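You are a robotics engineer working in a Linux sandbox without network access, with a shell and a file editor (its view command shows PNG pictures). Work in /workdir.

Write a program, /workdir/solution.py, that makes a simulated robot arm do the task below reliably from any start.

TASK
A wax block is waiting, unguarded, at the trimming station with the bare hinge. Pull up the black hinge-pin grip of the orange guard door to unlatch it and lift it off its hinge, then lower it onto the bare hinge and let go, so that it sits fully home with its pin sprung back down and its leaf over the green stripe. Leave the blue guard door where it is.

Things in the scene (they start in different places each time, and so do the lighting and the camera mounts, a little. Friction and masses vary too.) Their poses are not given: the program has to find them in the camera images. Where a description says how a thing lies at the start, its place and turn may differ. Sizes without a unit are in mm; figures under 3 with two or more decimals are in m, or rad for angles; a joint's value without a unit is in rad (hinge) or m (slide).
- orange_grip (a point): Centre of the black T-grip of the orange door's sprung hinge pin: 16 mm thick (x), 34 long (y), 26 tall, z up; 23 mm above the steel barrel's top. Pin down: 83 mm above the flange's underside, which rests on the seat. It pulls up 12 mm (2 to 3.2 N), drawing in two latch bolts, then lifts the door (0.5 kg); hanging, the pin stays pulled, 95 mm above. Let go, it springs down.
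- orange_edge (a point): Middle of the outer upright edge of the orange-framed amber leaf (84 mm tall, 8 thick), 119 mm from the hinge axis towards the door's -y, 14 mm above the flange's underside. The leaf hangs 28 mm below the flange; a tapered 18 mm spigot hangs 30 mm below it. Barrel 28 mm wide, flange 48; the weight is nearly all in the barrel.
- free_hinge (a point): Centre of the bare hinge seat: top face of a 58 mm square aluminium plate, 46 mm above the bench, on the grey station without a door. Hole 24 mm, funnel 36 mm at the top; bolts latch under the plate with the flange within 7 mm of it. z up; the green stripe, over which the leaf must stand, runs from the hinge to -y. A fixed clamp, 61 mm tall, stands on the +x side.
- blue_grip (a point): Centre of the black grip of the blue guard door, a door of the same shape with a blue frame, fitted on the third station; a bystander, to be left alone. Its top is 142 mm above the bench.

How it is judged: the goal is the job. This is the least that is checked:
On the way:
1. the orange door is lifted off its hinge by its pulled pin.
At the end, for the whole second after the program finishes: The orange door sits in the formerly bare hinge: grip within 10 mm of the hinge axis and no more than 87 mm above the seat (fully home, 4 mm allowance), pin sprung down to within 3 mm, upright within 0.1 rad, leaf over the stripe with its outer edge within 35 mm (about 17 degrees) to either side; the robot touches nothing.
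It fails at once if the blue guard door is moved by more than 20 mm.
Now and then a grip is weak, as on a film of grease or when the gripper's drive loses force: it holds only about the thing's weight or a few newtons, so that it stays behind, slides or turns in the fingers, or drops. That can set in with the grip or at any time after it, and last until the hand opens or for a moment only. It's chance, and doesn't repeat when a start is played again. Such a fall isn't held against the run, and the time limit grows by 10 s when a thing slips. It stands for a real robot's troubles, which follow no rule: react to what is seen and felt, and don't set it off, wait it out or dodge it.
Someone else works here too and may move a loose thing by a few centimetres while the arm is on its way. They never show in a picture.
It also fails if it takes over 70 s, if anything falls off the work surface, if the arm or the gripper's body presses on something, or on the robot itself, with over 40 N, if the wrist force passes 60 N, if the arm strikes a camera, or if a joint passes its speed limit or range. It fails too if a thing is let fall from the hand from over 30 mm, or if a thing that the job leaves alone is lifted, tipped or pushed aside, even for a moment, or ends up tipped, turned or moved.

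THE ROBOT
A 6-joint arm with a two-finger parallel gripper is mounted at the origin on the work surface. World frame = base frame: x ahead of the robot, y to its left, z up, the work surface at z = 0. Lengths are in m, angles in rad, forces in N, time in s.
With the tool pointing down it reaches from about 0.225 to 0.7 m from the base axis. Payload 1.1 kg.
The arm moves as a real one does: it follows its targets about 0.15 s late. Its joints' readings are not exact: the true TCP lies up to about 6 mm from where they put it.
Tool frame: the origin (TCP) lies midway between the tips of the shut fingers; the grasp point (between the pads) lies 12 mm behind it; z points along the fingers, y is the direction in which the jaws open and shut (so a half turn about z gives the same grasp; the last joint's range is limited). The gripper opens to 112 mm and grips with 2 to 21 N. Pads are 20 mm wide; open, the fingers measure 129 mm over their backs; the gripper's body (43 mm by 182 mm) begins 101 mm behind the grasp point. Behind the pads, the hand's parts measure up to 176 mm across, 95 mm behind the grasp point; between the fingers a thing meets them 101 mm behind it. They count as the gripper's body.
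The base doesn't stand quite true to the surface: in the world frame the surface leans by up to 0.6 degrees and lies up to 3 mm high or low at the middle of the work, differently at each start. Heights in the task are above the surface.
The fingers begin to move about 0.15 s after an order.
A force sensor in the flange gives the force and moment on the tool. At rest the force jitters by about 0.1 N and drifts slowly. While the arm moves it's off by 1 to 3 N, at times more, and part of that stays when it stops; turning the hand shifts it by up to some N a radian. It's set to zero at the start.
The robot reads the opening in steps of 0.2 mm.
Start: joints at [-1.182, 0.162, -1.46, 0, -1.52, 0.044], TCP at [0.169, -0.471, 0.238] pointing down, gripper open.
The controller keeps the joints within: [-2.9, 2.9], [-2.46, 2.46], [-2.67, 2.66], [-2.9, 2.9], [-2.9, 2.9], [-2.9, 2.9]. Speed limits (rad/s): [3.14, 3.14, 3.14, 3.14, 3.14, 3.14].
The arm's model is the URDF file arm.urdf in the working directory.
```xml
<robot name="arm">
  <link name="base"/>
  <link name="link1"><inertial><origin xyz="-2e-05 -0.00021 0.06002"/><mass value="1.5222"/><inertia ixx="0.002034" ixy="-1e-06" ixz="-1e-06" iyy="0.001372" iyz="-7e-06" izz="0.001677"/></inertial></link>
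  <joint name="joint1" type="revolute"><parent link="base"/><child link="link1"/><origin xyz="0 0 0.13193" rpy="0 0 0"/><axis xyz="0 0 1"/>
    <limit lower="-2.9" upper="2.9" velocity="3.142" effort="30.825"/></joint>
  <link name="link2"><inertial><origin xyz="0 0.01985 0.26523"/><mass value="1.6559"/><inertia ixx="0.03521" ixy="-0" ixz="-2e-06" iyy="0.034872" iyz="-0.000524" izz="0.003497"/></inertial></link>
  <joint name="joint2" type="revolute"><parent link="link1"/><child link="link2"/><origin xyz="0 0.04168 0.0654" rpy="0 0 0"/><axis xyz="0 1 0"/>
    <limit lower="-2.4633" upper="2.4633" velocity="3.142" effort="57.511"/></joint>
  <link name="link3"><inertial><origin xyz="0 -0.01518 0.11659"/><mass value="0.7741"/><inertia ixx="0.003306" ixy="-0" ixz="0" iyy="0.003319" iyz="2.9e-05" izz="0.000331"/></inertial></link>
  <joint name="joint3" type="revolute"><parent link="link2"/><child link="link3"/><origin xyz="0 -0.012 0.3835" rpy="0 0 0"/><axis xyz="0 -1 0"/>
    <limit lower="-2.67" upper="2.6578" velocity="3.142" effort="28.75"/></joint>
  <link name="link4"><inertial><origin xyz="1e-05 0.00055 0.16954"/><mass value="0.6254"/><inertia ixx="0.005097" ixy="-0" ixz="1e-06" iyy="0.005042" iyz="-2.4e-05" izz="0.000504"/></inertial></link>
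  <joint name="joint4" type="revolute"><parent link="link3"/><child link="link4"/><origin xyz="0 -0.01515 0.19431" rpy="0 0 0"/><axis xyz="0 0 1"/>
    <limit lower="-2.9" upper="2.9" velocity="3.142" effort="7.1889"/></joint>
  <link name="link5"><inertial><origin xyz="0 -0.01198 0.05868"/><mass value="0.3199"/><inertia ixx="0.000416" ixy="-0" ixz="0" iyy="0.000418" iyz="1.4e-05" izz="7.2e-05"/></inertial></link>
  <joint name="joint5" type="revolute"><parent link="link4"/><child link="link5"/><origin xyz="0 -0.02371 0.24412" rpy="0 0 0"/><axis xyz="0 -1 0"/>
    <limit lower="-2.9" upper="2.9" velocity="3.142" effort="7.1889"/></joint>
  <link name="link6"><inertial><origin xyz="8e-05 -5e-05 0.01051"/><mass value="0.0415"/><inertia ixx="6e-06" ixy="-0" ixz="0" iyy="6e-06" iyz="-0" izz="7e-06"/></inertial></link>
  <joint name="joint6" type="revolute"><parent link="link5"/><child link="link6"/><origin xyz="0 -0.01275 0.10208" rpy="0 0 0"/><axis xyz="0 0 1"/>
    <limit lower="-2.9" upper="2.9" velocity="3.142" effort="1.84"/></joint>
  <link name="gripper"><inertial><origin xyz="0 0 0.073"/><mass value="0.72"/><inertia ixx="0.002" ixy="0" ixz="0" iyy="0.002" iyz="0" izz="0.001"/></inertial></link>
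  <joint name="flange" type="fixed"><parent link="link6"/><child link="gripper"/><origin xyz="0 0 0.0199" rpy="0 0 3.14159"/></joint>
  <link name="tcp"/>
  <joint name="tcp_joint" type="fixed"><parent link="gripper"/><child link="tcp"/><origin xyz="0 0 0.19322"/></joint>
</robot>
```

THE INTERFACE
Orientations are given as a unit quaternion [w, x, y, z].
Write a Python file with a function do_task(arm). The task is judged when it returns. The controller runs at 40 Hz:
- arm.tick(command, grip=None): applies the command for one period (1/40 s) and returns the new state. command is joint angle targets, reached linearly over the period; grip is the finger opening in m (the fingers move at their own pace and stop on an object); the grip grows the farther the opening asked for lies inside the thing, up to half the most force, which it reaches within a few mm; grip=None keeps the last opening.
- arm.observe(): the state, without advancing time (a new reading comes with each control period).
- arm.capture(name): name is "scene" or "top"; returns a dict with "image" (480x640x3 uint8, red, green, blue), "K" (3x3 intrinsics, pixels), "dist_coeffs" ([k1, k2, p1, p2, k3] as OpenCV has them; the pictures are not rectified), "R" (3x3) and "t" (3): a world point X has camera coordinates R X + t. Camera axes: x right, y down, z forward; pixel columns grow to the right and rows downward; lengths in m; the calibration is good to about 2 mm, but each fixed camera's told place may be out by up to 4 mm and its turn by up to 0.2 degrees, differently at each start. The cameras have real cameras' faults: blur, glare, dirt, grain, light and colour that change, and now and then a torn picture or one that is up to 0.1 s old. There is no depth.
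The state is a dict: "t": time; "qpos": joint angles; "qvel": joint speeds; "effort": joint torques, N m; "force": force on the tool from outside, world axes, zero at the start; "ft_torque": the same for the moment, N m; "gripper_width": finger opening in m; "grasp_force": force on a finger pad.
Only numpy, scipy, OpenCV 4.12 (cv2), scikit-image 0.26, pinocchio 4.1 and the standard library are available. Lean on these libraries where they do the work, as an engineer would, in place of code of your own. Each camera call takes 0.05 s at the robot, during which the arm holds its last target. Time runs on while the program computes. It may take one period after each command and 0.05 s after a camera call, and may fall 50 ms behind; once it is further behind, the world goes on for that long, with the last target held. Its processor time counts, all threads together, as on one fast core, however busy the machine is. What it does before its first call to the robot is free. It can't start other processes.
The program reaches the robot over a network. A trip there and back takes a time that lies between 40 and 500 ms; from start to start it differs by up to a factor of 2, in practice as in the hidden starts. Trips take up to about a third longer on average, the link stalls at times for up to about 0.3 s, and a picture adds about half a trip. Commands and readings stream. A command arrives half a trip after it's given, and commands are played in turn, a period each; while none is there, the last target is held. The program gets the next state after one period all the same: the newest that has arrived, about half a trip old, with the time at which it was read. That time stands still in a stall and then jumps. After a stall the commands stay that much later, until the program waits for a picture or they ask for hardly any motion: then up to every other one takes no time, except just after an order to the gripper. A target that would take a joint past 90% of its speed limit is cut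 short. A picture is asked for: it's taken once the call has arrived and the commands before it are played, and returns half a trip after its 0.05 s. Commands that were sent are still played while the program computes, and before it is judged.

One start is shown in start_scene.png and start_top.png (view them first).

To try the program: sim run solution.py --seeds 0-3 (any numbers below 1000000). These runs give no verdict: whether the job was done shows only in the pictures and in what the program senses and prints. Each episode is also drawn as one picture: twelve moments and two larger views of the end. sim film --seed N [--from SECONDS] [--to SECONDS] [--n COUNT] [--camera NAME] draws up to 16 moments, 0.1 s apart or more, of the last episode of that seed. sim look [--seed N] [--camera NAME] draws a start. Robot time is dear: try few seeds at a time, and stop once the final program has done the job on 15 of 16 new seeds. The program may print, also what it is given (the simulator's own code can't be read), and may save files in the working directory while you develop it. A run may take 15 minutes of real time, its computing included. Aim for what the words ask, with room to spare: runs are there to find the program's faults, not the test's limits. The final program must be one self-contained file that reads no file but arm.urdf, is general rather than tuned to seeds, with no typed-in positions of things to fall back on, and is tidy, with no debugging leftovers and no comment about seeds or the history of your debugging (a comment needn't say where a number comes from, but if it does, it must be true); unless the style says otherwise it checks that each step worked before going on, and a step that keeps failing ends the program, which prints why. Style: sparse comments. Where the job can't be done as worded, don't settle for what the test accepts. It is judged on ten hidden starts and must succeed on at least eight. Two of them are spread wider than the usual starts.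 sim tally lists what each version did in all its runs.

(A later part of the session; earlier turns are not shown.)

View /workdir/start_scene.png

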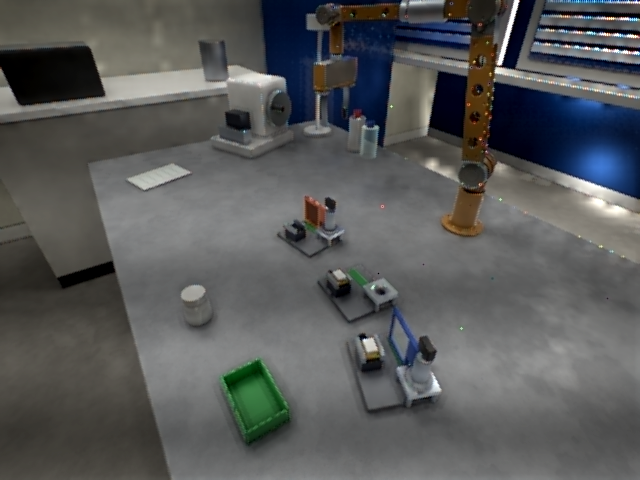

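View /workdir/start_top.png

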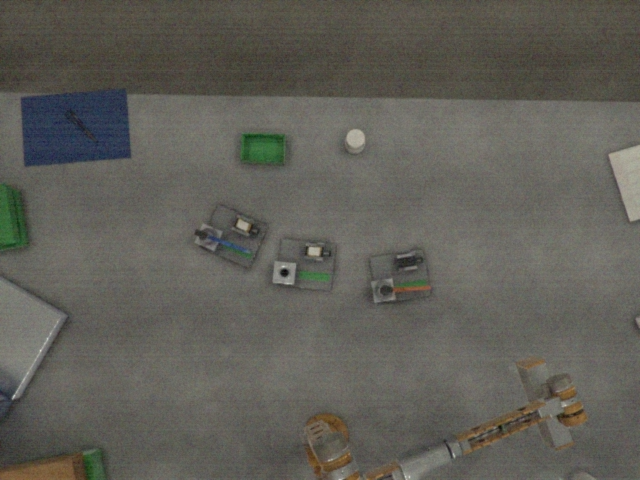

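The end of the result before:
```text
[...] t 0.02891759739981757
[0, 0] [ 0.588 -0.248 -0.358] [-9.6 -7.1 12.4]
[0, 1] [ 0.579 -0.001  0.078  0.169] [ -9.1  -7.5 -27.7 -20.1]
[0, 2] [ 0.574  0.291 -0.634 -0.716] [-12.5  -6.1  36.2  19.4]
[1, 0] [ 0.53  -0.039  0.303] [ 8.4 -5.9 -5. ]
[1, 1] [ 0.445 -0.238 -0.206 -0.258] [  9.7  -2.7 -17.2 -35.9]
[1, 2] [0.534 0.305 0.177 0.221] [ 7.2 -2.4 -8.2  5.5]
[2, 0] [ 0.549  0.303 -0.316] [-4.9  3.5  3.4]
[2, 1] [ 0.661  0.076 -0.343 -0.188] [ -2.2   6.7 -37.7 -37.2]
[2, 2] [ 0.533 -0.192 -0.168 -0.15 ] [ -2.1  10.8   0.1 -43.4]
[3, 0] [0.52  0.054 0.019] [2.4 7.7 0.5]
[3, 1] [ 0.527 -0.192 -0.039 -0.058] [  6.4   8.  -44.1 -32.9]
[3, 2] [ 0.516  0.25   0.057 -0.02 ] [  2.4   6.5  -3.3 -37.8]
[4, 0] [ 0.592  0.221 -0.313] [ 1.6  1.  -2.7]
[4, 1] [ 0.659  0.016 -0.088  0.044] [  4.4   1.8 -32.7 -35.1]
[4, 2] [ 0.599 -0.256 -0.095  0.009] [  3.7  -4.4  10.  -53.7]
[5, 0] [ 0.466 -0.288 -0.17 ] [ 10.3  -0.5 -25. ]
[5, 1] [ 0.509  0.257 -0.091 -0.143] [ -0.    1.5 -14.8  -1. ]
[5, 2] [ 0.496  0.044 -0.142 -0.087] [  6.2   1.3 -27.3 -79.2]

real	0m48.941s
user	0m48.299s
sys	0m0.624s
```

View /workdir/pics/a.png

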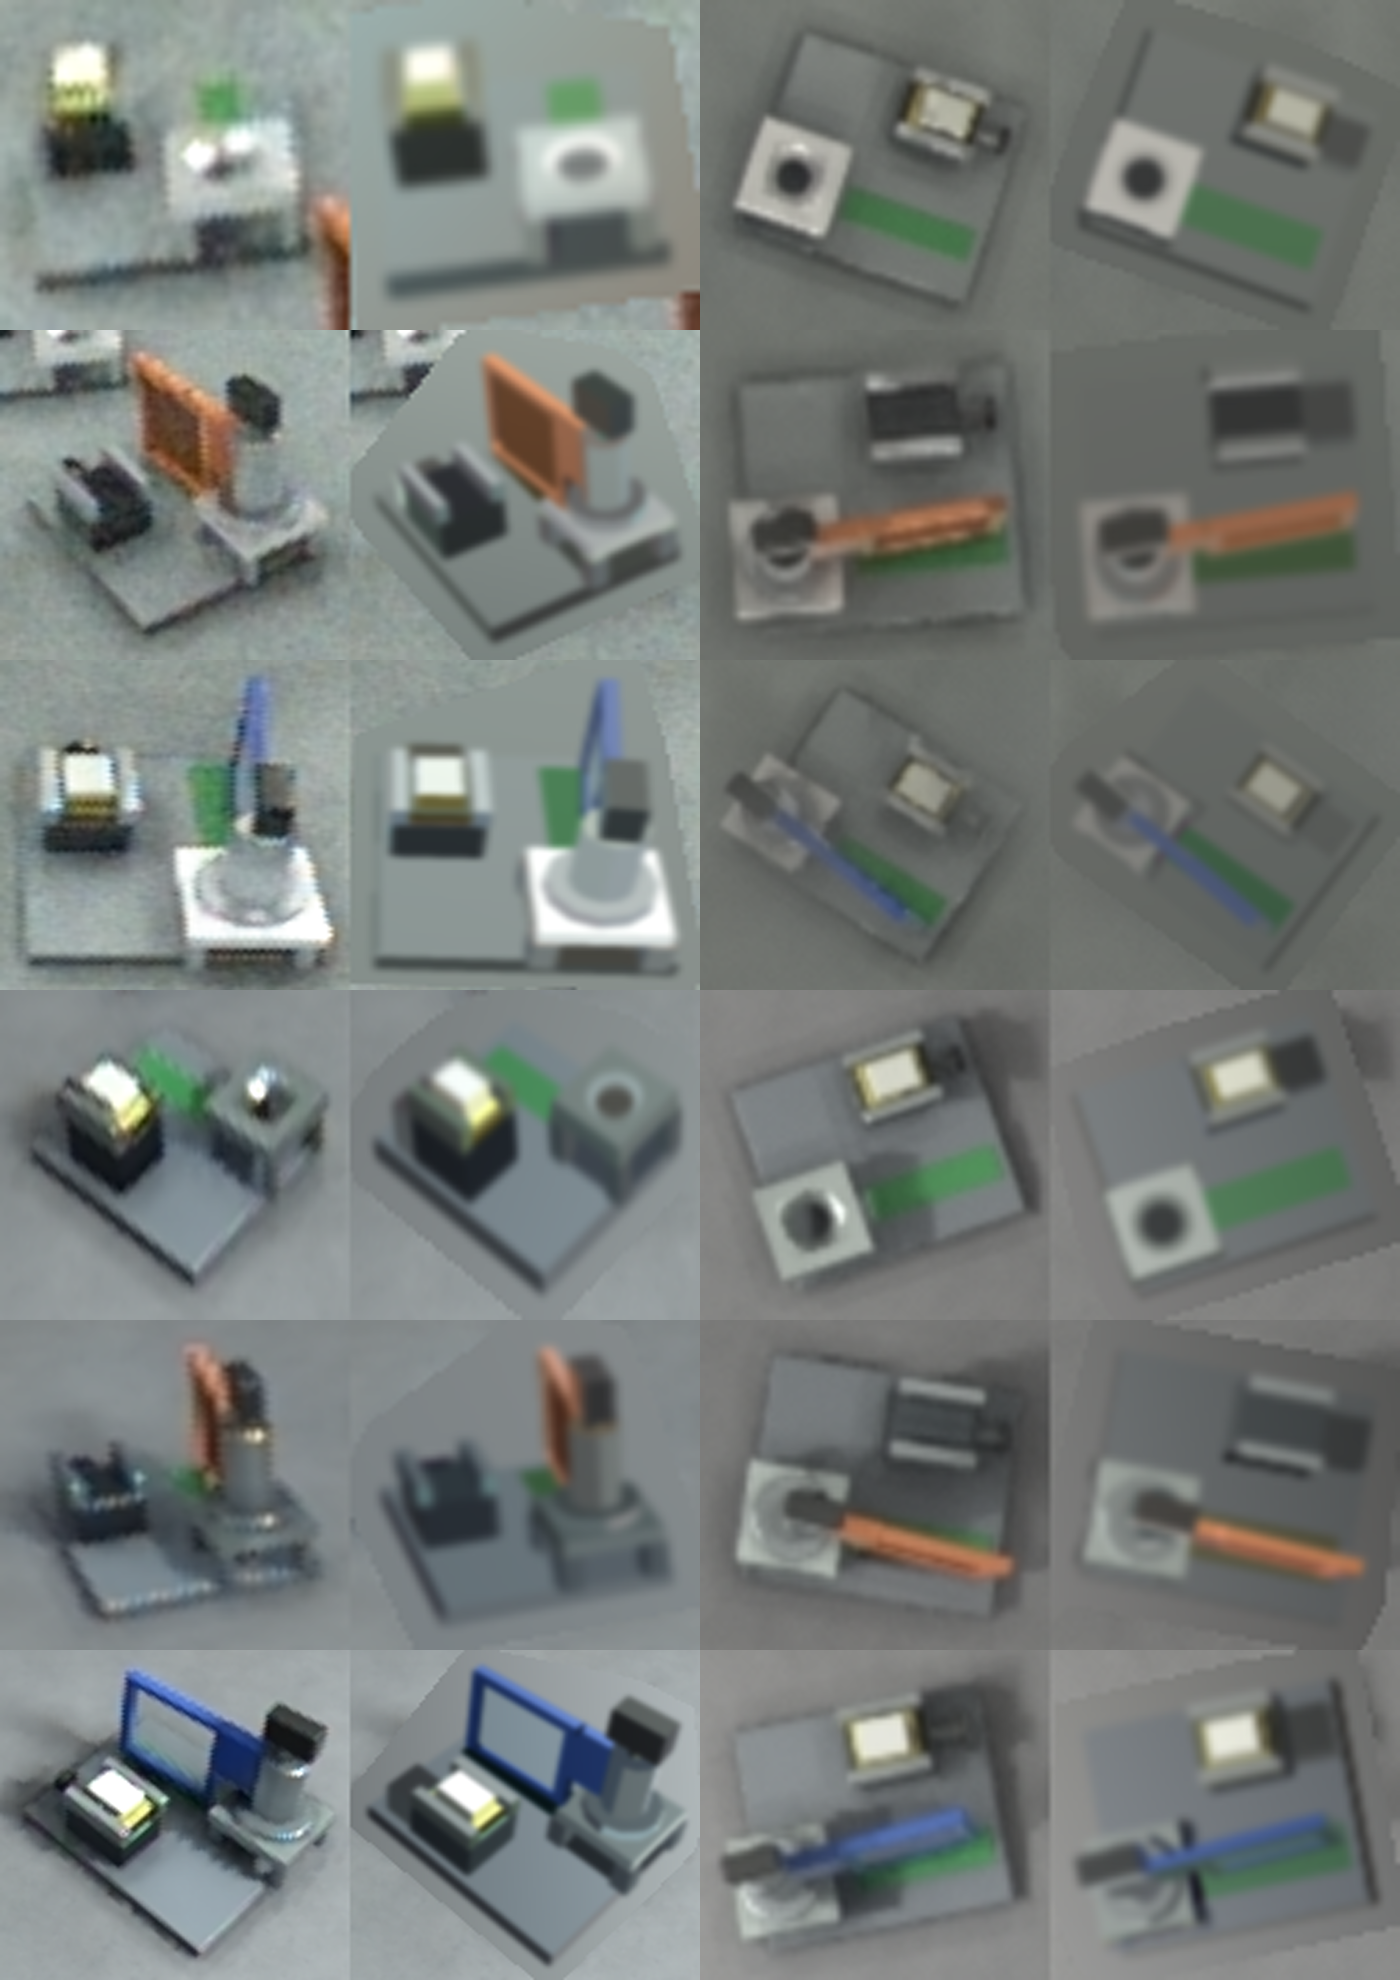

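```bash
cd /workdir; cp vis.py exp1.py; cat >> exp1.py <<'E'
import pinocchio as pin, pickle
model=pin.buildModelFromUrdf('arm.urdf'); data=model.createData(); TCP=model.getFrameId('tcp')
def fk(q):
    pin.framesForwardKinematics(model,data,q); return data.oMf[TCP].homogeneous
def ik(T,q):
    q=q.copy()
    for _ in range(30):
        C=fk(q); e=np.r_[T[:3,3]-C[:3,3],pin.log3(T[:3,:3]@C[:3,:3].T)]
        if abs(e).max()<1e-5: break
        J=pin.computeFrameJacobian(model,data,q,TCP,pin.LOCAL_WORLD_ALIGNED)
        q+=J.T@np.linalg.solve(J@J.T+1e-5*np.eye(6),e)
    return q
def do_task(arm):
    log=[];pics={}
    S=dict(q=arm.observe()['qpos'].copy(),ph='')
    def tick(g=None):
        s=arm.tick(S['q'],g); log.append(dict(s,cmd=fk(S['q'])[:3,3],p=fk(s['qpos'])[:3,3],qc=S['q'].copy(),ph=S['ph'])); return s
    def move(p,R,dur,g=None,stop=None,lin=False):
        A=fk(S['q']); w=pin.log3(R@A[:3,:3].T); n=int(dur*40)
        for i in range(1,n+1):
            u=i/n
            if not lin: u=u*u*(3-2*u)
            S['q']=ik(pose(A[:3,3]+(p-A[:3,3])*u,pin.exp3(w*u)@A[:3,:3]),S['q']); s=tick(g)
            if stop and stop(s): return
    def wait(d,g=None):
        for i in range(int(d*40)): s=tick(g)
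        return s
    def snap(k): pics[k]=({n:[arm.capture(n) for _ in range(2)] for n in('top','scene')},arm.observe()['qpos'])
    def R(y): return rot_z(y)@np.array([[0,1,0],[1,0,0],[0,0,-1.]])
    print(fk(S['q']).round(3))
    o=np.array([.4495,-.2395,0]); yo=-.27; h=np.array([.534,-.042,0]); yh=.30; Z=np.array([0,0,1.])
    if (R(yo)[:,1]@rot_z(.75)@fk(S['q'])[:3,1])<0: yo+=np.pi; yh+=np.pi
    S['ph']='go'; move(o+.20*Z,R(yo),2,0.0); move(o+.165*Z,R(yo),.6); wait(.5); snap('shut'); print(S['q'])
    f=wait(.2)['force']
    S['ph']='probe'; move(o+.125*Z,R(yo),3,stop=lambda s:s['force'][2]-f[2]>3,lin=True); wait(.5)
    S['ph']='up'; move(o+.165*Z,R(yo),.6); wait(.8,.05); snap('open')
    S['ph']='down'; move(o+.114*Z,R(yo),1); wait(.5); snap('around')
    S['ph']='close'; wait(1.5,0.0)
    S['ph']='lift'; move(o+.20*Z,R(yo),3,lin=True); wait(.6); snap('lifted')
    S['ph']='carry'; move(h+.20*Z,R(yh),2.5); wait(.6); snap('over'); f=wait(.2)['force']
    S['ph']='lower'; move(h+.112*Z,R(yh),4,stop=lambda s:s['force'][2]-f[2]>9,lin=True); wait(.6)
    S['ph']='rel'; wait(1,.05); move(h+.22*Z,R(yh),1); wait(.3); snap('end')
    pickle.dump((log,pics),open('data/e1.pkl','wb'))
E
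sim run exp1.py --seeds 1-1
cat > pl.py <<'E'
import pickle,numpy as np,cv2
np.set_printoptions(suppress=True,linewidth=200)
log,pics=pickle.load(open('data/e1.pkl','rb'))
for s in log[::5]: print(s['ph'],'%.2f'%s['t'],(s['cmd']*1e3).round(1),((s['p']-s['cmd'])*1e3).round(1),s['force'].round(1),s['ft_torque'].round(2),'%.1f %.1f'%(s['gripper_width']*1e3,s['grasp_force']))
r=[]
for k,(d,q) in pics.items():
    m={n:np.mean([c['image'] for c in d[n]],0).astype(np.uint8)[...,::-1] for n in d}
    r.append(cv2.resize(np.hstack([m['top'][170:350,300:480],m['scene'][100:280,200:380]]),None,fx=2.8,fy=2.8,interpolation=cv2.INTER_CUBIC))
cv2.imwrite('pics/a.png',np.vstack([np.hstack(r[i:i+2]) for i in (0,2,4)]))
E
python3 pl.py
```

View /workdir/pics/a.png

```text
seed 1: ran (34.26 s, 0.08 s of it while the program computed)
  peaks (forces smoothed over 0.04 s; joint_speed as a share of its limit): {'wrist_N': 12.79, 'joint_speed': 0.33}
  printed:
    [[ 0.336 -0.942  0.001  0.168]
     [-0.942 -0.336  0.004 -0.469]
     [-0.004 -0.003 -1.     0.235]
     [ 0.     0.     0.     1.   ]]
    [-4.46482677e-01  2.10719246e-01 -1.57183154e+00  7.19847054e-10
     -1.35904188e+00  1.39431630e+00]
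seed 1 drawn, picture: /workdir/pics/film_7_1.png
1 run
go 0.00 [ 168.4 -469.3  235.4] [-0.1 -0.1  0. ] [0. 0. 0.] [0.01 0.   0.  ] 111.6 0.0
go 0.05 [ 172.8 -465.7  234.9] [-4.6 -3.7  0.6] [-0.2 -0.1  0.1] [ 0.    0.01 -0.  ] 111.6 0.0
go 0.17 [ 182.7 -457.6  233.6] [-14.5 -11.9   1.8] [-0.3  0.2  0.1] [-0.    0.01 -0.01] 111.6 0.0
go 0.29 [ 197.5 -445.5  231.8] [-29.1 -23.4   3.3] [-0.3 -0.  -0. ] [-0.01  0.03 -0.  ] 110.0 0.0
go 0.40 [ 216.2 -430.2  229.4] [-44.4 -35.9   5.1] [-0.3 -0.2  0.4] [-0.02  0.02  0.  ] 98.1 0.0
go 0.53 [ 238.1 -412.4  226.7] [-56.8 -46.3   6.9] [-1.4  0.3  0.5] [-0.02  0.02 -0.01] 80.6 0.0
go 0.68 [ 262.2 -392.6  223.6] [-64.8 -53.1   8. ] [-1.1 -0.2 -0.5] [-0.01  0.03 -0.01] 61.7 0.0
go 0.79 [ 287.9 -371.7  220.4] [-73.2 -60.2   9.2] [-0.9 -0.2  0.1] [-0.01  0.02 -0.  ] 46.0 0.0
go 0.93 [ 314.2 -350.2  217.1] [-76.4 -63.    9.6] [-1.5 -0.2 -0.7] [ 0.    0.02 -0.02] 28.1 0.0
go 1.05 [ 340.3 -328.8  213.8] [-78.5 -64.8  10. ] [-1.7 -0.9  0.7] [-0.    0.01 -0.02] 11.3 0.0
go 1.15 [ 365.4 -308.2  210.6] [-83.3 -68.8  10.6] [-2.1 -1.  -1.2] [ 0.    0.01 -0.02] 1.6 0.0
go 1.29 [ 388.8 -289.2  207.7] [-77.1 -63.6  10.3] [-1.6 -0.6  1. ] [-0.01  0.02 -0.02] 0.4 0.0
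go 1.43 [ 409.4 -272.2  205. ] [-70.2 -57.5  10.4] [-0.3 -0.  -0.3] [-0.    0.01 -0.02] 0.4 0.0
go 1.54 [ 426.7 -258.2  202.9] [-65.3 -50.9   7.9] [-1.7 -0.6  0.1] [ 0.    0.01 -0.01] 0.4 0.0
go 1.68 [ 439.6 -247.6  201.2] [-52.9 -39.6   6.1] [-2.9 -0.3  0.1] [ 0.    0.02 -0.03] 0.4 0.0
go 1.79 [ 447.5 -241.2  200.3] [-43.3 -32.    5. ] [-3.4 -0.   0.3] [ 0.    0.02 -0.04] 0.4 0.0
go 1.93 [ 449.5 -239.5  199.8] [-27.1 -18.9   3.1] [-1.8 -0.7  0.5] [-0.01  0.02 -0.03] 0.4 0.0
go 2.04 [ 449.5 -239.5  194.5] [-14.   -7.5   6.7] [-3.  -0.6  0.2] [-0.02  0.01 -0.04] 0.4 0.0
go 2.17 [ 449.5 -239.5  184.7] [-5.1 -0.1 15.5] [-2.4 -0.2 -0.6] [ 0.03 -0.   -0.04] 0.4 0.0
go 2.30 [ 449.5 -239.5  174.1] [-1.1  1.6 25.4] [-2.4 -0.3  0.3] [ 0.01  0.01 -0.04] 0.4 0.0
go 2.41 [ 449.5 -239.5  166.5] [ 0.3  0.7 30.9] [-2.7 -0.4  0.7] [-0.    0.02 -0.04] 0.4 0.0
go 2.54 [ 449.5 -239.5  165. ] [ 1.7 -0.4 23.5] [-2.7 -0.3  0.5] [-0.01  0.02 -0.03] 0.4 0.0
go 2.67 [ 449.5 -239.5  165. ] [ 0.4 -0.4 12.3] [-2.6 -0.7  0.6] [-0.    0.02 -0.03] 0.4 0.0
go 2.79 [ 449.5 -239.5  165. ] [-0.5 -1.   3.7] [-2.7 -0.3  0.2] [ 0.    0.02 -0.03] 0.4 0.0
go 2.92 [ 449.5 -239.5  165. ] [-0.8 -1.4  0.6] [-3.  -0.7  0.2] [-0.01  0.02 -0.04] 0.4 0.0
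go 4.59 [ 449.5 -239.5  165. ] [0. 0. 0.] [-2.7 -0.4 -0.1] [-0.01  0.02 -0.03] 0.4 0.0
go 4.71 [ 449.5 -239.5  165. ] [0. 0. 0.] [-2.7 -0.7  0.1] [ 0.01  0.01 -0.04] 0.4 0.0
probe 4.83 [ 449.5 -239.5  163.7] [0.  0.  1.4] [-2.8 -0.5  0.2] [-0.    0.02 -0.04] 0.4 0.0
probe 4.96 [ 449.5 -239.5  162. ] [0. 0. 3.] [-2.9 -0.5  0.1] [ 0.    0.02 -0.02] 0.4 0.0
probe 5.09 [ 449.5 -239.5  160.3] [0.1 0.  4.5] [-2.9 -0.5  0.5] [-0.    0.02 -0.04] 0.4 0.0
probe 5.22 [ 449.5 -239.5  158.7] [0.1 0.1 4.7] [-2.5 -0.2  0.5] [-0.    0.02 -0.03] 0.4 0.0
probe 5.32 [ 449.5 -239.5  157. ] [0.  0.1 5.1] [-2.6 -0.4  0.8] [-0.    0.02 -0.04] 0.4 0.0
probe 5.46 [ 449.5 -239.5  155.3] [0.  0.1 4.9] [-2.6 -0.9  0.5] [-0.01  0.02 -0.03] 0.4 0.0
probe 5.59 [ 449.5 -239.5  153.7] [0.  0.1 4.8] [-2.6 -0.5  0.3] [-0.    0.01 -0.04] 0.4 0.0
probe 5.70 [ 449.5 -239.5  152. ] [0.  0.1 5. ] [-2.8 -0.8  0.3] [-0.    0.02 -0.03] 0.4 0.0
probe 5.83 [ 449.5 -239.5  150.3] [0.  0.1 4.9] [-2.6 -0.9  0.4] [-0.    0.02 -0.03] 0.4 0.0
probe 5.97 [ 449.5 -239.5  148.7] [0.  0.1 4.8] [-3.3 -0.5  0.3] [-0.    0.02 -0.04] 0.4 0.0
probe 6.08 [ 449.5 -239.5  147. ] [0.  0.1 5. ] [-2.4 -0.9  0.6] [-0.01  0.02 -0.02] 0.4 0.0
probe 6.22 [ 449.5 -239.5  145.3] [0.1 0.1 5. ] [-3.  -0.4  0.5] [ 0.    0.02 -0.04] 0.4 0.0
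probe 6.33 [ 449.5 -239.5  143.7] [0.1 0.1 5.3] [-3.  -0.5  0.1] [-0.    0.02 -0.05] 0.4 0.0
probe 6.47 [ 449.5 -239.5  142. ] [0.  0.1 5. ] [-2.7 -0.5  0.1] [-0.01  0.02 -0.03] 0.4 0.0
probe 6.58 [ 449.5 -239.5  140.3] [0.1 0.1 6.3] [-2.6 -0.3  2.8] [ 0.03 -0.01 -0.03] 0.4 1.3
probe 6.70 [ 449.5 -239.5  140. ] [0.2 0.1 6.5] [-3.4 -0.1  6.3] [ 0.12  0.21 -0.03] 0.4 3.0
probe 6.84 [ 449.5 -239.5  140. ] [ 0.3 -0.   6.4] [-5.   0.9 10.2] [ 0.3   0.52 -0.03] 0.4 5.0
probe 6.97 [ 449.5 -239.5  140. ] [ 0.8 -0.2  6.4] [-5.1  1.2 12.6] [ 0.34  0.6  -0.05] 0.4 6.0
probe 7.08 [ 449.5 -239.5  140. ] [ 1.1 -0.4  6.4] [-5.1  0.9 12.8] [ 0.33  0.6  -0.04] 0.4 6.1
up 7.20 [ 449.5 -239.5  141.9] [ 1.2 -0.4  4.5] [-5.3  0.8 12.6] [ 0.34  0.62 -0.05] 0.4 6.1
up 7.34 [ 449.5 -239.5  147.9] [ 1.2 -0.4 -1.5] [-5.2  1.2 12.6] [ 0.34  0.63 -0.04] 0.4 6.1
up 7.47 [ 449.5 -239.5  155.6] [ 1.2 -0.4 -9.2] [-5.2  0.9 12.8] [ 0.35  0.62 -0.05] 0.4 6.1
up 7.58 [ 449.5 -239.5  162.2] [  0.9  -0.3 -15.8] [-3.7 -0.2  9.8] [ 0.12  0.26 -0.05] 0.4 4.7
up 7.72 [ 449.5 -239.5  165. ] [  0.4  -0.1 -18.3] [-1.3 -1.2  0.8] [-0.04 -0.06 -0.02] 0.4 0.0
up 7.83 [ 449.5 -239.5  165. ] [ -3.4   1.8 -15. ] [-3.1 -0.5 -0.2] [ 0.    0.03 -0.03] 0.4 0.0
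up 7.97 [ 449.5 -239.5  165. ] [ 0.   0.1 -6.6] [-1.1 -1.2  0.1] [-0.03 -0.05 -0.02] 0.4 0.0
up 8.08 [ 449.5 -239.5  165. ] [ 0.1  0.1 -2.3] [-2.7 -0.6  0.3] [ 0.    0.01 -0.04] 0.4 0.0
up 8.19 [ 449.5 -239.5  165. ] [ 0.1  0.1 -1.1] [-2.5 -0.3 -0.1] [ 0.    0.01 -0.03] 7.8 0.0
up 8.34 [ 449.5 -239.5  165. ] [ 0.   0.1 -0.4] [-2.3 -0.8 -0. ] [ 0.    0.01 -0.03] 27.1 0.0
up 8.47 [ 449.5 -239.5  165. ] [ 0.1  0.1 -0.2] [-2.6 -0.7 -0.1] [ 0.    0.01 -0.03] 43.8 0.0
down 10.07 [ 449.5 -239.5  164.2] [-0.  -0.   0.8] [-2.7 -0.7  0.2] [ 0.    0.02 -0.03] 49.9 0.0
down 10.20 [ 449.5 -239.5  159.7] [-0.  -0.   5.3] [-2.6 -0.8  0.2] [-0.    0.02 -0.03] 49.9 0.0
down 10.32 [ 449.5 -239.5  152.3] [-0.  -0.  12.6] [-2.7 -0.7  0.2] [-0.    0.02 -0.04] 49.9 0.0
down 10.46 [ 449.5 -239.5  143.3] [ 0.2 -0.1 21.7] [-2.7 -0.5  0.2] [-0.    0.02 -0.03] 49.9 0.0
down 10.57 [ 449.5 -239.5  133.8] [ 1.1 -0.6 29. ] [-2.7 -0.5 -0.1] [ 0.    0.02 -0.04] 49.9 0.0
down 10.70 [ 449.5 -239.5  125. ] [ 0.7 -0.4 29.8] [-2.6 -0.8  0.6] [-0.    0.01 -0.03] 49.9 0.0
down 10.81 [ 449.5 -239.5  118.1] [ 0.  -0.1 28. ] [-2.8 -0.4  0.1] [-0.01  0.01 -0.03] 49.9 0.0
down 10.95 [ 449.5 -239.5  114.4] [-0.2  0.1 20.3] [-2.5 -0.3  0.7] [-0.01  0.02 -0.02] 49.9 0.0
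down 11.08 [ 449.5 -239.5  114. ] [-0.2  0.1 11.1] [-3.2 -0.7  0.9] [-0.01  0.01 -0.03] 49.9 0.0
down 11.18 [ 449.5 -239.5  114. ] [-0.2  0.1  5.5] [-2.6 -0.6  0.5] [-0.01  0.01 -0.03] 49.9 0.0
down 11.32 [ 449.5 -239.5  114. ] [-0.2  0.1  1.1] [-2.4 -0.7  0.1] [-0.01  0.02 -0.02] 49.9 0.0
down 11.46 [ 449.5 -239.5  114. ] [ 0.  -0.   0.3] [-2.4 -0.8  0.5] [-0.    0.01 -0.02] 49.9 0.0
close 13.07 [ 449.5 -239.5  114. ] [-0. -0. -0.] [-2.3 -1.1  0.4] [ 0.    0.02 -0.02] 49.9 0.0
close 13.20 [ 449.5 -239.5  114. ] [-0. -0.  0.] [-2.4 -1.2  0.4] [-0.01  0.01 -0.02] 49.9 0.0
close 13.32 [ 449.5 -239.5  114. ] [-0. -0. -0.] [-2.2 -1.   0.3] [-0.01  0.02 -0.02] 49.9 0.0
close 13.45 [ 449.5 -239.5  114. ] [-0. -0. -0.] [-2.2 -1.2  0.4] [-0.01  0.02 -0.01] 42.8 0.0
close 13.56 [ 449.5 -239.5  114. ] [-0. -0. -0.] [-2.3 -0.9  0.5] [-0.    0.01 -0.03] 28.9 0.0
close 13.69 [ 449.5 -239.5  114. ] [ 2.4 -0.8  0. ] [-2.2 -0.4  1.2] [-0.03 -0.04 -0.11] 16.1 10.3
close 13.82 [ 449.5 -239.5  114. ] [ 2.2 -0.8  0. ] [-2.2 -0.6  0. ] [-0.05  0.02 -0.03] 15.9 10.5
close 13.94 [ 449.5 -239.5  114. ] [ 2.2 -0.8  0.1] [-2.2 -0.5  0.2] [ 0.01  0.02 -0.03] 15.9 10.5
close 14.07 [ 449.5 -239.5  114. ] [ 2.2 -0.8  0. ] [-2.4 -0.5  0.4] [-0.01  0.01 -0.03] 15.9 10.5
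close 14.19 [ 449.5 -239.5  114. ] [ 2.2 -0.8  0. ] [-2.4 -0.4  0.5] [-0.    0.01 -0.03] 15.9 10.5
close 14.32 [ 449.5 -239.5  114. ] [ 2.2 -0.8  0.1] [-2.3 -0.3  0.4] [ 0.    0.02 -0.04] 15.9 10.5
close 14.45 [ 449.5 -239.5  114. ] [ 2.2 -0.8  0.1] [-2.6 -0.5  0.4] [-0.01  0.01 -0.03] 15.9 10.5
lift 14.57 [ 449.5 -239.5  116.2] [ 2.2 -0.8 -2.1] [-2.3 -0.4  0.3] [-0.    0.02 -0.03] 15.9 10.5
lift 14.70 [ 449.5 -239.5  119.7] [ 2.2 -0.8 -5.7] [-2.1 -0.4  0.3] [-0.01  0.01 -0.03] 15.9 10.5
lift 14.82 [ 449.5 -239.5  123.3] [ 2.1 -0.8 -9.3] [-1.9 -0.9  0.2] [-0.07 -0.08 -0.03] 15.9 10.5
lift 14.94 [ 449.5 -239.5  126.9] [  1.   -0.4 -12.7] [-1.  -1.5 -1.3] [-0.35 -0.51  0.  ] 15.9 10.5
lift 15.07 [ 449.5 -239.5  130.5] [  0.4  -0.3 -14.1] [ 0.4 -2.4 -2.6] [-0.42 -0.78  0.  ] 15.9 10.5
lift 15.20 [ 449.5 -239.5  134.1] [  0.1  -0.3 -13. ] [ 0.5 -2.7 -3.8] [-0.41 -0.79  0.01] 15.9 10.6
lift 15.32 [ 449.5 -239.5  137.7] [ -0.1  -0.2 -12.2] [ 0.4 -2.8 -4.1] [-0.44 -0.79  0.01] 15.9 10.6
lift 15.44 [ 449.5 -239.5  141.2] [ -1.5   0.5 -13.8] [ 0.4 -2.9 -6.6] [-0.5  -0.74 -0.  ] 16.3 10.6
lift 15.53 [ 449.5 -239.5  144.8] [ -1.5   0.6 -14.5] [-0.4 -2.4 -6.6] [-0.45 -0.7  -0.01] 16.3 10.6
lift 15.70 [ 449.5 -239.5  148.4] [ -1.3   0.6 -12.1] [-1.3 -2.6 -6.5] [-0.33 -0.5  -0.01] 16.1 10.6
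lift 15.82 [ 449.5 -239.5  152. ] [ -1.2   0.6 -12.2] [-1.5 -1.4 -6.6] [-0.23 -0.41 -0.02] 16.1 10.6
lift 15.94 [ 449.5 -239.5  155.6] [ -1.    0.5 -12.7] [-1.4 -1.8 -6. ] [-0.17 -0.34 -0.02] 16.1 10.5
lift 16.07 [ 449.5 -239.5  159.2] [ -0.9   0.5 -12.6] [-2.2 -1.7 -6.2] [-0.11 -0.26 -0.02] 16.1 10.5
lift 16.19 [ 449.5 -239.5  162.7] [ -1.1   0.6 -12.5] [-2.7 -1.  -5.5] [ 0.05 -0.08 -0.03] 16.1 10.5
lift 16.32 [ 449.5 -239.5  166.3] [ -1.1   0.7 -12.4] [-2.3 -0.3 -5.8] [ 0.12 -0.03 -0.03] 15.9 10.5
lift 16.45 [ 449.5 -239.5  169.9] [ -1.6   0.9 -12.3] [-2.4 -0.5 -5.9] [ 0.12 -0.03 -0.03] 15.9 10.5
lift 16.57 [ 449.5 -239.5  173.5] [ -1.4   0.8 -12.4] [-3.1 -0.7 -6.1] [ 0.11 -0.01 -0.03] 15.9 10.5
lift 16.70 [ 449.5 -239.5  177.1] [ -0.3   0.3 -11.9] [-3.  -0.8 -5.7] [ 0.09 -0.02 -0.03] 15.9 10.5
lift 16.80 [ 449.5 -239.5  180.7] [ -0.    0.1 -12.6] [-2.8 -0.9 -5.8] [ 0.09 -0.02 -0.03] 15.9 10.5
lift 16.95 [ 449.5 -239.5  184.2] [ -0.4   0.3 -11.8] [-3.  -0.9 -5.6] [ 0.1  -0.02 -0.03] 15.9 10.5
lift 17.07 [ 449.5 -239.5  187.8] [ -0.3   0.2 -11.9] [-2.5 -0.9 -6.1] [ 0.09 -0.03 -0.03] 15.9 10.5
lift 17.18 [ 449.5 -239.5  191.4] [ -0.2   0.1 -12.3] [-2.8 -0.1 -5.8] [ 0.1  -0.01 -0.03] 15.9 10.5
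lift 17.32 [ 449.5 -239.5  195. ] [ -0.1   0.1 -11.8] [-2.6 -0.8 -6.4] [ 0.11 -0.02 -0.03] 15.9 10.5
lift 17.44 [ 449.5 -239.5  198.6] [ -0.1  -0.  -12. ] [-2.6 -0.7 -5.8] [ 0.11 -0.02 -0.03] 15.9 10.5
lift 17.57 [ 449.5 -239.5  200. ] [-0.1 -0.  -9.9] [-2.8 -0.6 -5.8] [ 0.1  -0.02 -0.03] 15.9 10.5
lift 17.69 [ 449.5 -239.5  200. ] [-0.1 -0.  -6.3] [-2.5 -0.3 -6.2] [ 0.11 -0.02 -0.02] 15.9 10.5
lift 17.82 [ 449.5 -239.5  200. ] [-0.  -0.  -2.5] [-2.5 -0.2 -5.6] [ 0.11 -0.   -0.04] 15.9 10.5
lift 17.95 [ 449.5 -239.5  200. ] [ 0.1 -0.1 -0.3] [-2.7 -0.6 -5.6] [ 0.1  -0.03 -0.04] 15.9 10.5
lift 18.07 [ 449.5 -239.5  200. ] [-0.1 -0.1 -0.1] [-2.7 -0.5 -5.6] [ 0.1  -0.01 -0.04] 15.9 10.5
carry 19.67 [ 449.9 -238.6  200. ] [-0.3 -0.9  0.1] [-2.8 -1.  -5.7] [ 0.1  -0.01 -0.03] 15.9 10.5
carry 19.80 [ 451.4 -235.   200. ] [-1.9 -4.5  0.1] [-2.7 -1.2 -5.6] [ 0.1  -0.01 -0.03] 15.9 10.5
carry 19.92 [ 454. -229.  200.] [ -4.4 -10.4   0.1] [-2.9 -1.2 -5.5] [ 0.08 -0.   -0.03] 15.9 10.5
carry 20.05 [ 457.5 -220.8  200. ] [ -7.2 -17.3   0.1] [-3.2 -1.1 -5.8] [ 0.09 -0.01 -0.04] 15.9 10.5
carry 20.18 [ 461.8 -210.8  200. ] [ -9.6 -23.8   0.5] [-2.8 -1.3 -5.4] [ 0.07  0.01 -0.03] 15.9 10.5
carry 20.28 [ 466.7 -199.3  200. ] [-12.3 -30.8   1. ] [-2.9 -0.9 -5.7] [ 0.08  0.   -0.03] 15.9 10.5
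carry 20.43 [ 472.2 -186.5  200. ] [-13.1 -34.1   1.8] [-2.  -0.8 -6.2] [ 0.08  0.   -0.02] 15.9 10.5
carry 20.56 [ 478.  -172.8  200. ] [-14.9 -37.6   1.4] [-2.5 -1.4 -5.6] [ 0.1   0.02 -0.02] 15.9 10.5
carry 20.68 [ 484.2 -158.4  200. ] [-16.9 -41.    0.7] [-2.6 -1.2 -5.2] [ 0.09  0.03 -0.04] 15.9 10.5
carry 20.80 [ 490.5 -143.7  200. ] [-18.1 -43.    0.5] [-1.9 -1.6 -5.6] [ 0.08 -0.   -0.02] 15.9 10.5
carry 20.93 [ 496.8 -128.9  200. ] [-18.8 -43.    0.5] [-1.5 -1.4 -5.5] [ 0.09 -0.01 -0.01] 15.9 10.5
carry 21.06 [ 503.  -114.4  200. ] [-19.9 -42.9  -0.2] [-1.9 -1.3 -5.4] [ 0.1   0.02 -0.01] 15.9 10.5
carry 21.18 [ 509.  -100.4  200. ] [-19.5 -42.4  -0.5] [-1.6 -0.7 -6.5] [ 0.1   0.01 -0.01] 15.9 10.5
carry 21.30 [514.7 -87.2 200. ] [-18.6 -42.   -0.2] [-0.9 -0.6 -5.3] [ 0.1   0.01 -0.01] 15.9 10.5
carry 21.43 [519.8 -75.1 200. ] [-17.2 -39.6  -0.1] [-1.  -0.7 -5.4] [ 0.12  0.01 -0.03] 15.9 10.5
carry 21.55 [524.4 -64.5 200. ] [-15.6 -36.3  -0.1] [-1.1 -0.  -5.3] [0.12 0.01 0.01] 15.9 10.5
carry 21.68 [528.2 -55.5 200. ] [-13.3 -30.8  -0.1] [-0.2 -0.4 -5. ] [ 0.11  0.02 -0.01] 15.9 10.5
carry 21.81 [531.2 -48.6 200. ] [-11.  -24.7  -0.1] [-0.7 -0.2 -4.8] [ 0.1   0.02 -0.01] 15.9 10.5
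carry 21.91 [533.1 -44.  200. ] [ -9.  -20.3  -0. ] [-1.  -0.5 -5.7] [ 0.2   0.02 -0.01] 15.9 10.5
carry 22.04 [534.  -42.1 200. ] [ -6.2 -13.5  -0.1] [ 0.  -0.1 -5.5] [ 0.15  0.03 -0.  ] 15.9 10.5
carry 22.18 [534. -42. 200.] [-3.  -6.8 -0. ] [-0.3  0.4 -5.9] [ 0.14  0.01 -0.  ] 15.9 10.5
carry 22.31 [534. -42. 200.] [-1.  -2.4 -0. ] [ 0.1 -0.1 -5.7] [0.14 0.02 0.  ] 15.9 10.5
carry 22.43 [534. -42. 200.] [-0.3 -0.7 -0. ] [-0.2  0.  -5.7] [ 0.13  0.02 -0.  ] 15.9 10.5
carry 22.56 [534. -42. 200.] [-0.1 -0.3 -0. ] [-0.1 -0.3 -5.2] [ 0.1   0.03 -0.  ] 15.9 10.5
carry 22.68 [534. -42. 200.] [-0.1 -0.3 -0. ] [-0.3 -0.1 -5.2] [0.1  0.04 0.  ] 15.9 10.5
carry 24.29 [534. -42. 200.] [-0.  0.  0.] [-0.4  0.  -5.2] [ 0.09  0.03 -0.  ] 15.9 10.5
lower 24.43 [534.  -42.  198.9] [-0.  -0.   1.1] [-0.1  0.1 -5.3] [ 0.1   0.03 -0.  ] 15.9 10.5
lower 24.56 [534.  -42.  196.2] [-0.   0.   3.9] [-0.3  0.2 -5.2] [0.1  0.04 0.  ] 15.9 10.5
lower 24.68 [534.  -42.  193.4] [-0.   0.   6.6] [-0.2  0.2 -5.1] [ 0.09  0.04 -0.01] 15.9 10.5
lower 24.81 [534.  -42.  190.7] [ 1.  -0.   9.1] [ 0.1  0.1 -5.3] [ 0.1   0.04 -0.02] 15.9 10.5
lower 24.93 [534.  -42.  187.9] [ 2.2 -0.1 10.6] [ 0.2  0.2 -5.3] [0.1 0.  0. ] 15.9 10.5
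lower 25.03 [534.  -42.  185.2] [ 1.3 -0.1 10.3] [ 0.3 -0.1 -5.5] [ 0.11  0.03 -0.  ] 15.9 10.5
lower 25.17 [534.  -42.  182.4] [ 0.6 -0.   9.1] [ 0.1  0.1 -4.8] [ 0.09  0.03 -0.  ] 15.9 10.5
lower 25.30 [534.  -42.  179.7] [ 0.2 -0.   8.6] [ 0.1  0.3 -5.1] [0.1  0.04 0.  ] 15.9 10.5
lower 25.43 [534.  -42.  176.9] [ 0.1 -0.   8.4] [-0.1  0.  -4.9] [0.1  0.04 0.01] 15.9 10.5
lower 25.54 [534.  -42.  174.2] [ 0.1 -0.   8.8] [-0.  -0.1 -5.8] [0.11 0.03 0.  ] 15.9 10.5
lower 25.68 [534.  -42.  171.4] [0.  0.  8.5] [ 0.2  0.1 -5.5] [0.1  0.03 0.01] 15.9 10.5
lower 25.80 [534.  -42.  168.7] [ 0.  -0.   8.5] [-0.1  0.3 -5.3] [ 0.09  0.04 -0.  ] 15.9 10.5
lower 25.91 [534.  -42.  165.9] [ 0.  -0.   8.9] [-0.2  0.5 -5.6] [ 0.1   0.04 -0.01] 15.9 10.5
lower 26.05 [534.  -42.  163.2] [ 0.  -0.   8.5] [ 0.5 -0.3 -5.2] [0.11 0.03 0.  ] 15.9 10.5
lower 26.16 [534.  -42.  160.4] [ 0.  -0.   8.9] [-0.5 -0.1 -5.5] [ 0.1   0.03 -0.01] 15.9 10.5
lower 26.29 [534.  -42.  157.7] [ 0.  -0.   8.7] [ 0.2 -0.  -5.4] [0.11 0.03 0.  ] 15.9 10.5
lower 26.43 [534.  -42.  154.9] [ 0.  -0.   8.5] [-0.2 -0.2 -5.3] [ 0.1   0.03 -0.  ] 15.9 10.5
lower 26.56 [534.  -42.  152.2] [ 0.  -0.   8.3] [-0.4 -0.1 -5.7] [ 0.1   0.04 -0.01] 15.9 10.5
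lower 26.68 [534.  -42.  149.4] [ 0.  -0.   8.5] [-0.2 -0.2 -5.1] [ 0.1   0.03 -0.  ] 15.9 10.5
lower 26.81 [534.  -42.  146.7] [ 0.  -0.   8.3] [-0.  -0.2 -5. ] [0.1  0.03 0.  ] 15.9 10.5
lower 26.93 [534.  -42.  143.9] [ 0.  -0.   8.5] [-0.1  0.1 -4.9] [ 0.1   0.03 -0.  ] 15.9 10.5
lower 27.05 [534.  -42.  141.2] [ 0.  -0.   8.5] [-0.2  0.4 -4.9] [0.1  0.03 0.01] 15.9 10.5
lower 27.18 [534.  -42.  138.4] [ 0.  -0.   8.5] [-0.  -0.1 -5.3] [0.08 0.03 0.  ] 15.9 10.5
lower 27.29 [534.  -42.  135.7] [ 0.  -0.1  8.7] [-0.1  0.2 -5.7] [ 0.1   0.02 -0.  ] 15.9 10.5
lower 27.42 [534.  -42.  132.9] [ 0.  -0.1  8.7] [-0.   0.3 -5.3] [0.09 0.03 0.  ] 15.9 10.5
lower 27.54 [534.  -42.  130.2] [ 0.  -0.1  8.7] [ 0.3  0.1 -5.2] [ 0.09  0.02 -0.  ] 15.9 10.5
lower 27.68 [534.  -42.  127.4] [-0.  -0.1  8.3] [-0.2 -0.2 -4.8] [ 0.09  0.03 -0.01] 15.9 10.5
lower 27.80 [534.  -42.  124.7] [-0.  -0.1  8.5] [-0.2  0.1 -5.2] [ 0.1   0.03 -0.01] 15.9 10.5
lower 27.93 [534.  -42.  121.9] [-0.  -0.1  8.3] [-0.1  0.5 -5.4] [ 0.11  0.03 -0.  ] 15.9 10.5
lower 28.06 [534.  -42.  119.2] [-0.  -0.1  8.3] [ 0.1  0.1 -5.3] [0.1  0.04 0.  ] 15.9 10.5
lower 28.18 [534.  -42.  116.4] [0.4 0.1 9.6] [-0.4  0.2 -3. ] [ 0.06  0.16 -0.01] 15.9 10.5
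lower 28.31 [534.  -42.  113.7] [0.8 0.1 9.6] [-0.2  0.3 -2.8] [ 0.07  0.1  -0.  ] 15.9 10.5
lower 28.43 [534. -42. 112.] [0.7 0.1 8.5] [-0.5 -0.3 -2.5] [ 0.1   0.05 -0.  ] 15.9 10.5
lower 28.55 [534. -42. 112.] [0.7 0.1 5.5] [-0.2  0.2 -2.4] [0.15 0.01 0.  ] 15.9 10.5
lower 28.68 [534. -42. 112.] [0.6 0.1 3. ] [-0.1  0.4 -2.2] [0.14 0.02 0.  ] 15.9 10.5
lower 28.80 [534. -42. 112.] [0.8 0.2 2.2] [-0.6  0.9  1.4] [0.15 0.19 0.01] 15.9 10.5
lower 28.93 [534. -42. 112.] [0.9 0.2 2.2] [-1.1  1.1  2.6] [ 0.17  0.31 -0.03] 15.9 10.5
rel 29.05 [534. -42. 112.] [0.9 0.2 2.2] [-1.   1.3  3.5] [ 0.19  0.37 -0.02] 15.9 10.5
rel 29.18 [534. -42. 112.] [1.  0.2 2.1] [-1.4  1.7  5.3] [ 0.19  0.42 -0.04] 15.9 10.5
rel 29.30 [534. -42. 112.] [1.  0.2 2.1] [-1.4  1.7  5.7] [ 0.2   0.45 -0.03] 15.9 10.5
rel 29.43 [534. -42. 112.] [ 2.3 -0.6 -0.8] [ 0.1  0.4 -0.2] [ 0.01  0.01 -0.  ] 23.3 0.0
rel 29.54 [534. -42. 112.] [-0.1 -1.3 -1.6] [0.3 0.2 0.1] [ 0. -0. -0.] 37.0 0.0
rel 29.68 [534. -42. 112.] [ 0.  -2.  -1.8] [0.4 0.3 0.1] [0.   0.01 0.  ] 49.2 0.0
rel 29.81 [534. -42. 112.] [-0.  -2.4 -1.8] [-0.2  0.1  0.2] [0.   0.01 0.  ] 49.9 0.0
rel 29.93 [534. -42. 112.] [ 0.  -2.4 -1.8] [-0.1  0.   0.2] [0.   0.   0.01] 49.9 0.0
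rel 30.05 [534.  -42.  113.7] [-0.  -2.4 -3.5] [-0.1 -0.   0.3] [0.01 0.01 0.  ] 49.9 0.0
rel 30.18 [534.  -42.  123.2] [  0.   -2.4 -13. ] [-0.2  0.2 -0.2] [0.01 0.   0.  ] 49.9 0.0
rel 30.29 [534.  -42.  138.8] [ -0.   -2.4 -28.6] [ 0.1 -0.1  0.2] [ 0.01 -0.   -0.  ] 49.9 0.0
rel 30.43 [534.  -42.  157.9] [ -0.6  -2.3 -47.5] [ 1.4  0.1 -0.7] [ 0.01 -0.05  0.01] 49.9 0.0
rel 30.56 [534.  -42.  178.1] [ -3.3  -1.7 -57.8] [ 0.1  0.2 -0.5] [ 0.01  0.01 -0.  ] 49.9 0.0
rel 30.68 [534.  -42.  196.7] [ -0.8  -1.  -60.1] [ 0.   0.3 -0.1] [ 0.    0.   -0.01] 49.9 0.0
rel 30.81 [534.  -42.  211.2] [  1.1  -0.4 -53.4] [-0.6 -0.9  0.7] [ 0.   -0.    0.01] 49.9 0.0
rel 30.93 [534.  -42.  219.2] [  0.8  -0.1 -41.5] [ 0.3 -0.3 -0.4] [0.01 0.   0.01] 49.9 0.0
rel 31.06 [534. -42. 220.] [  0.5  -0.  -24.1] [-0.2  0.4 -0.3] [0.02 0.01 0.01] 49.9 0.0
rel 31.18 [534. -42. 220.] [  0.3  -0.  -10.6] [-0.1  0.2  0.3] [-0.    0.01 -0.  ] 49.9 0.0
```

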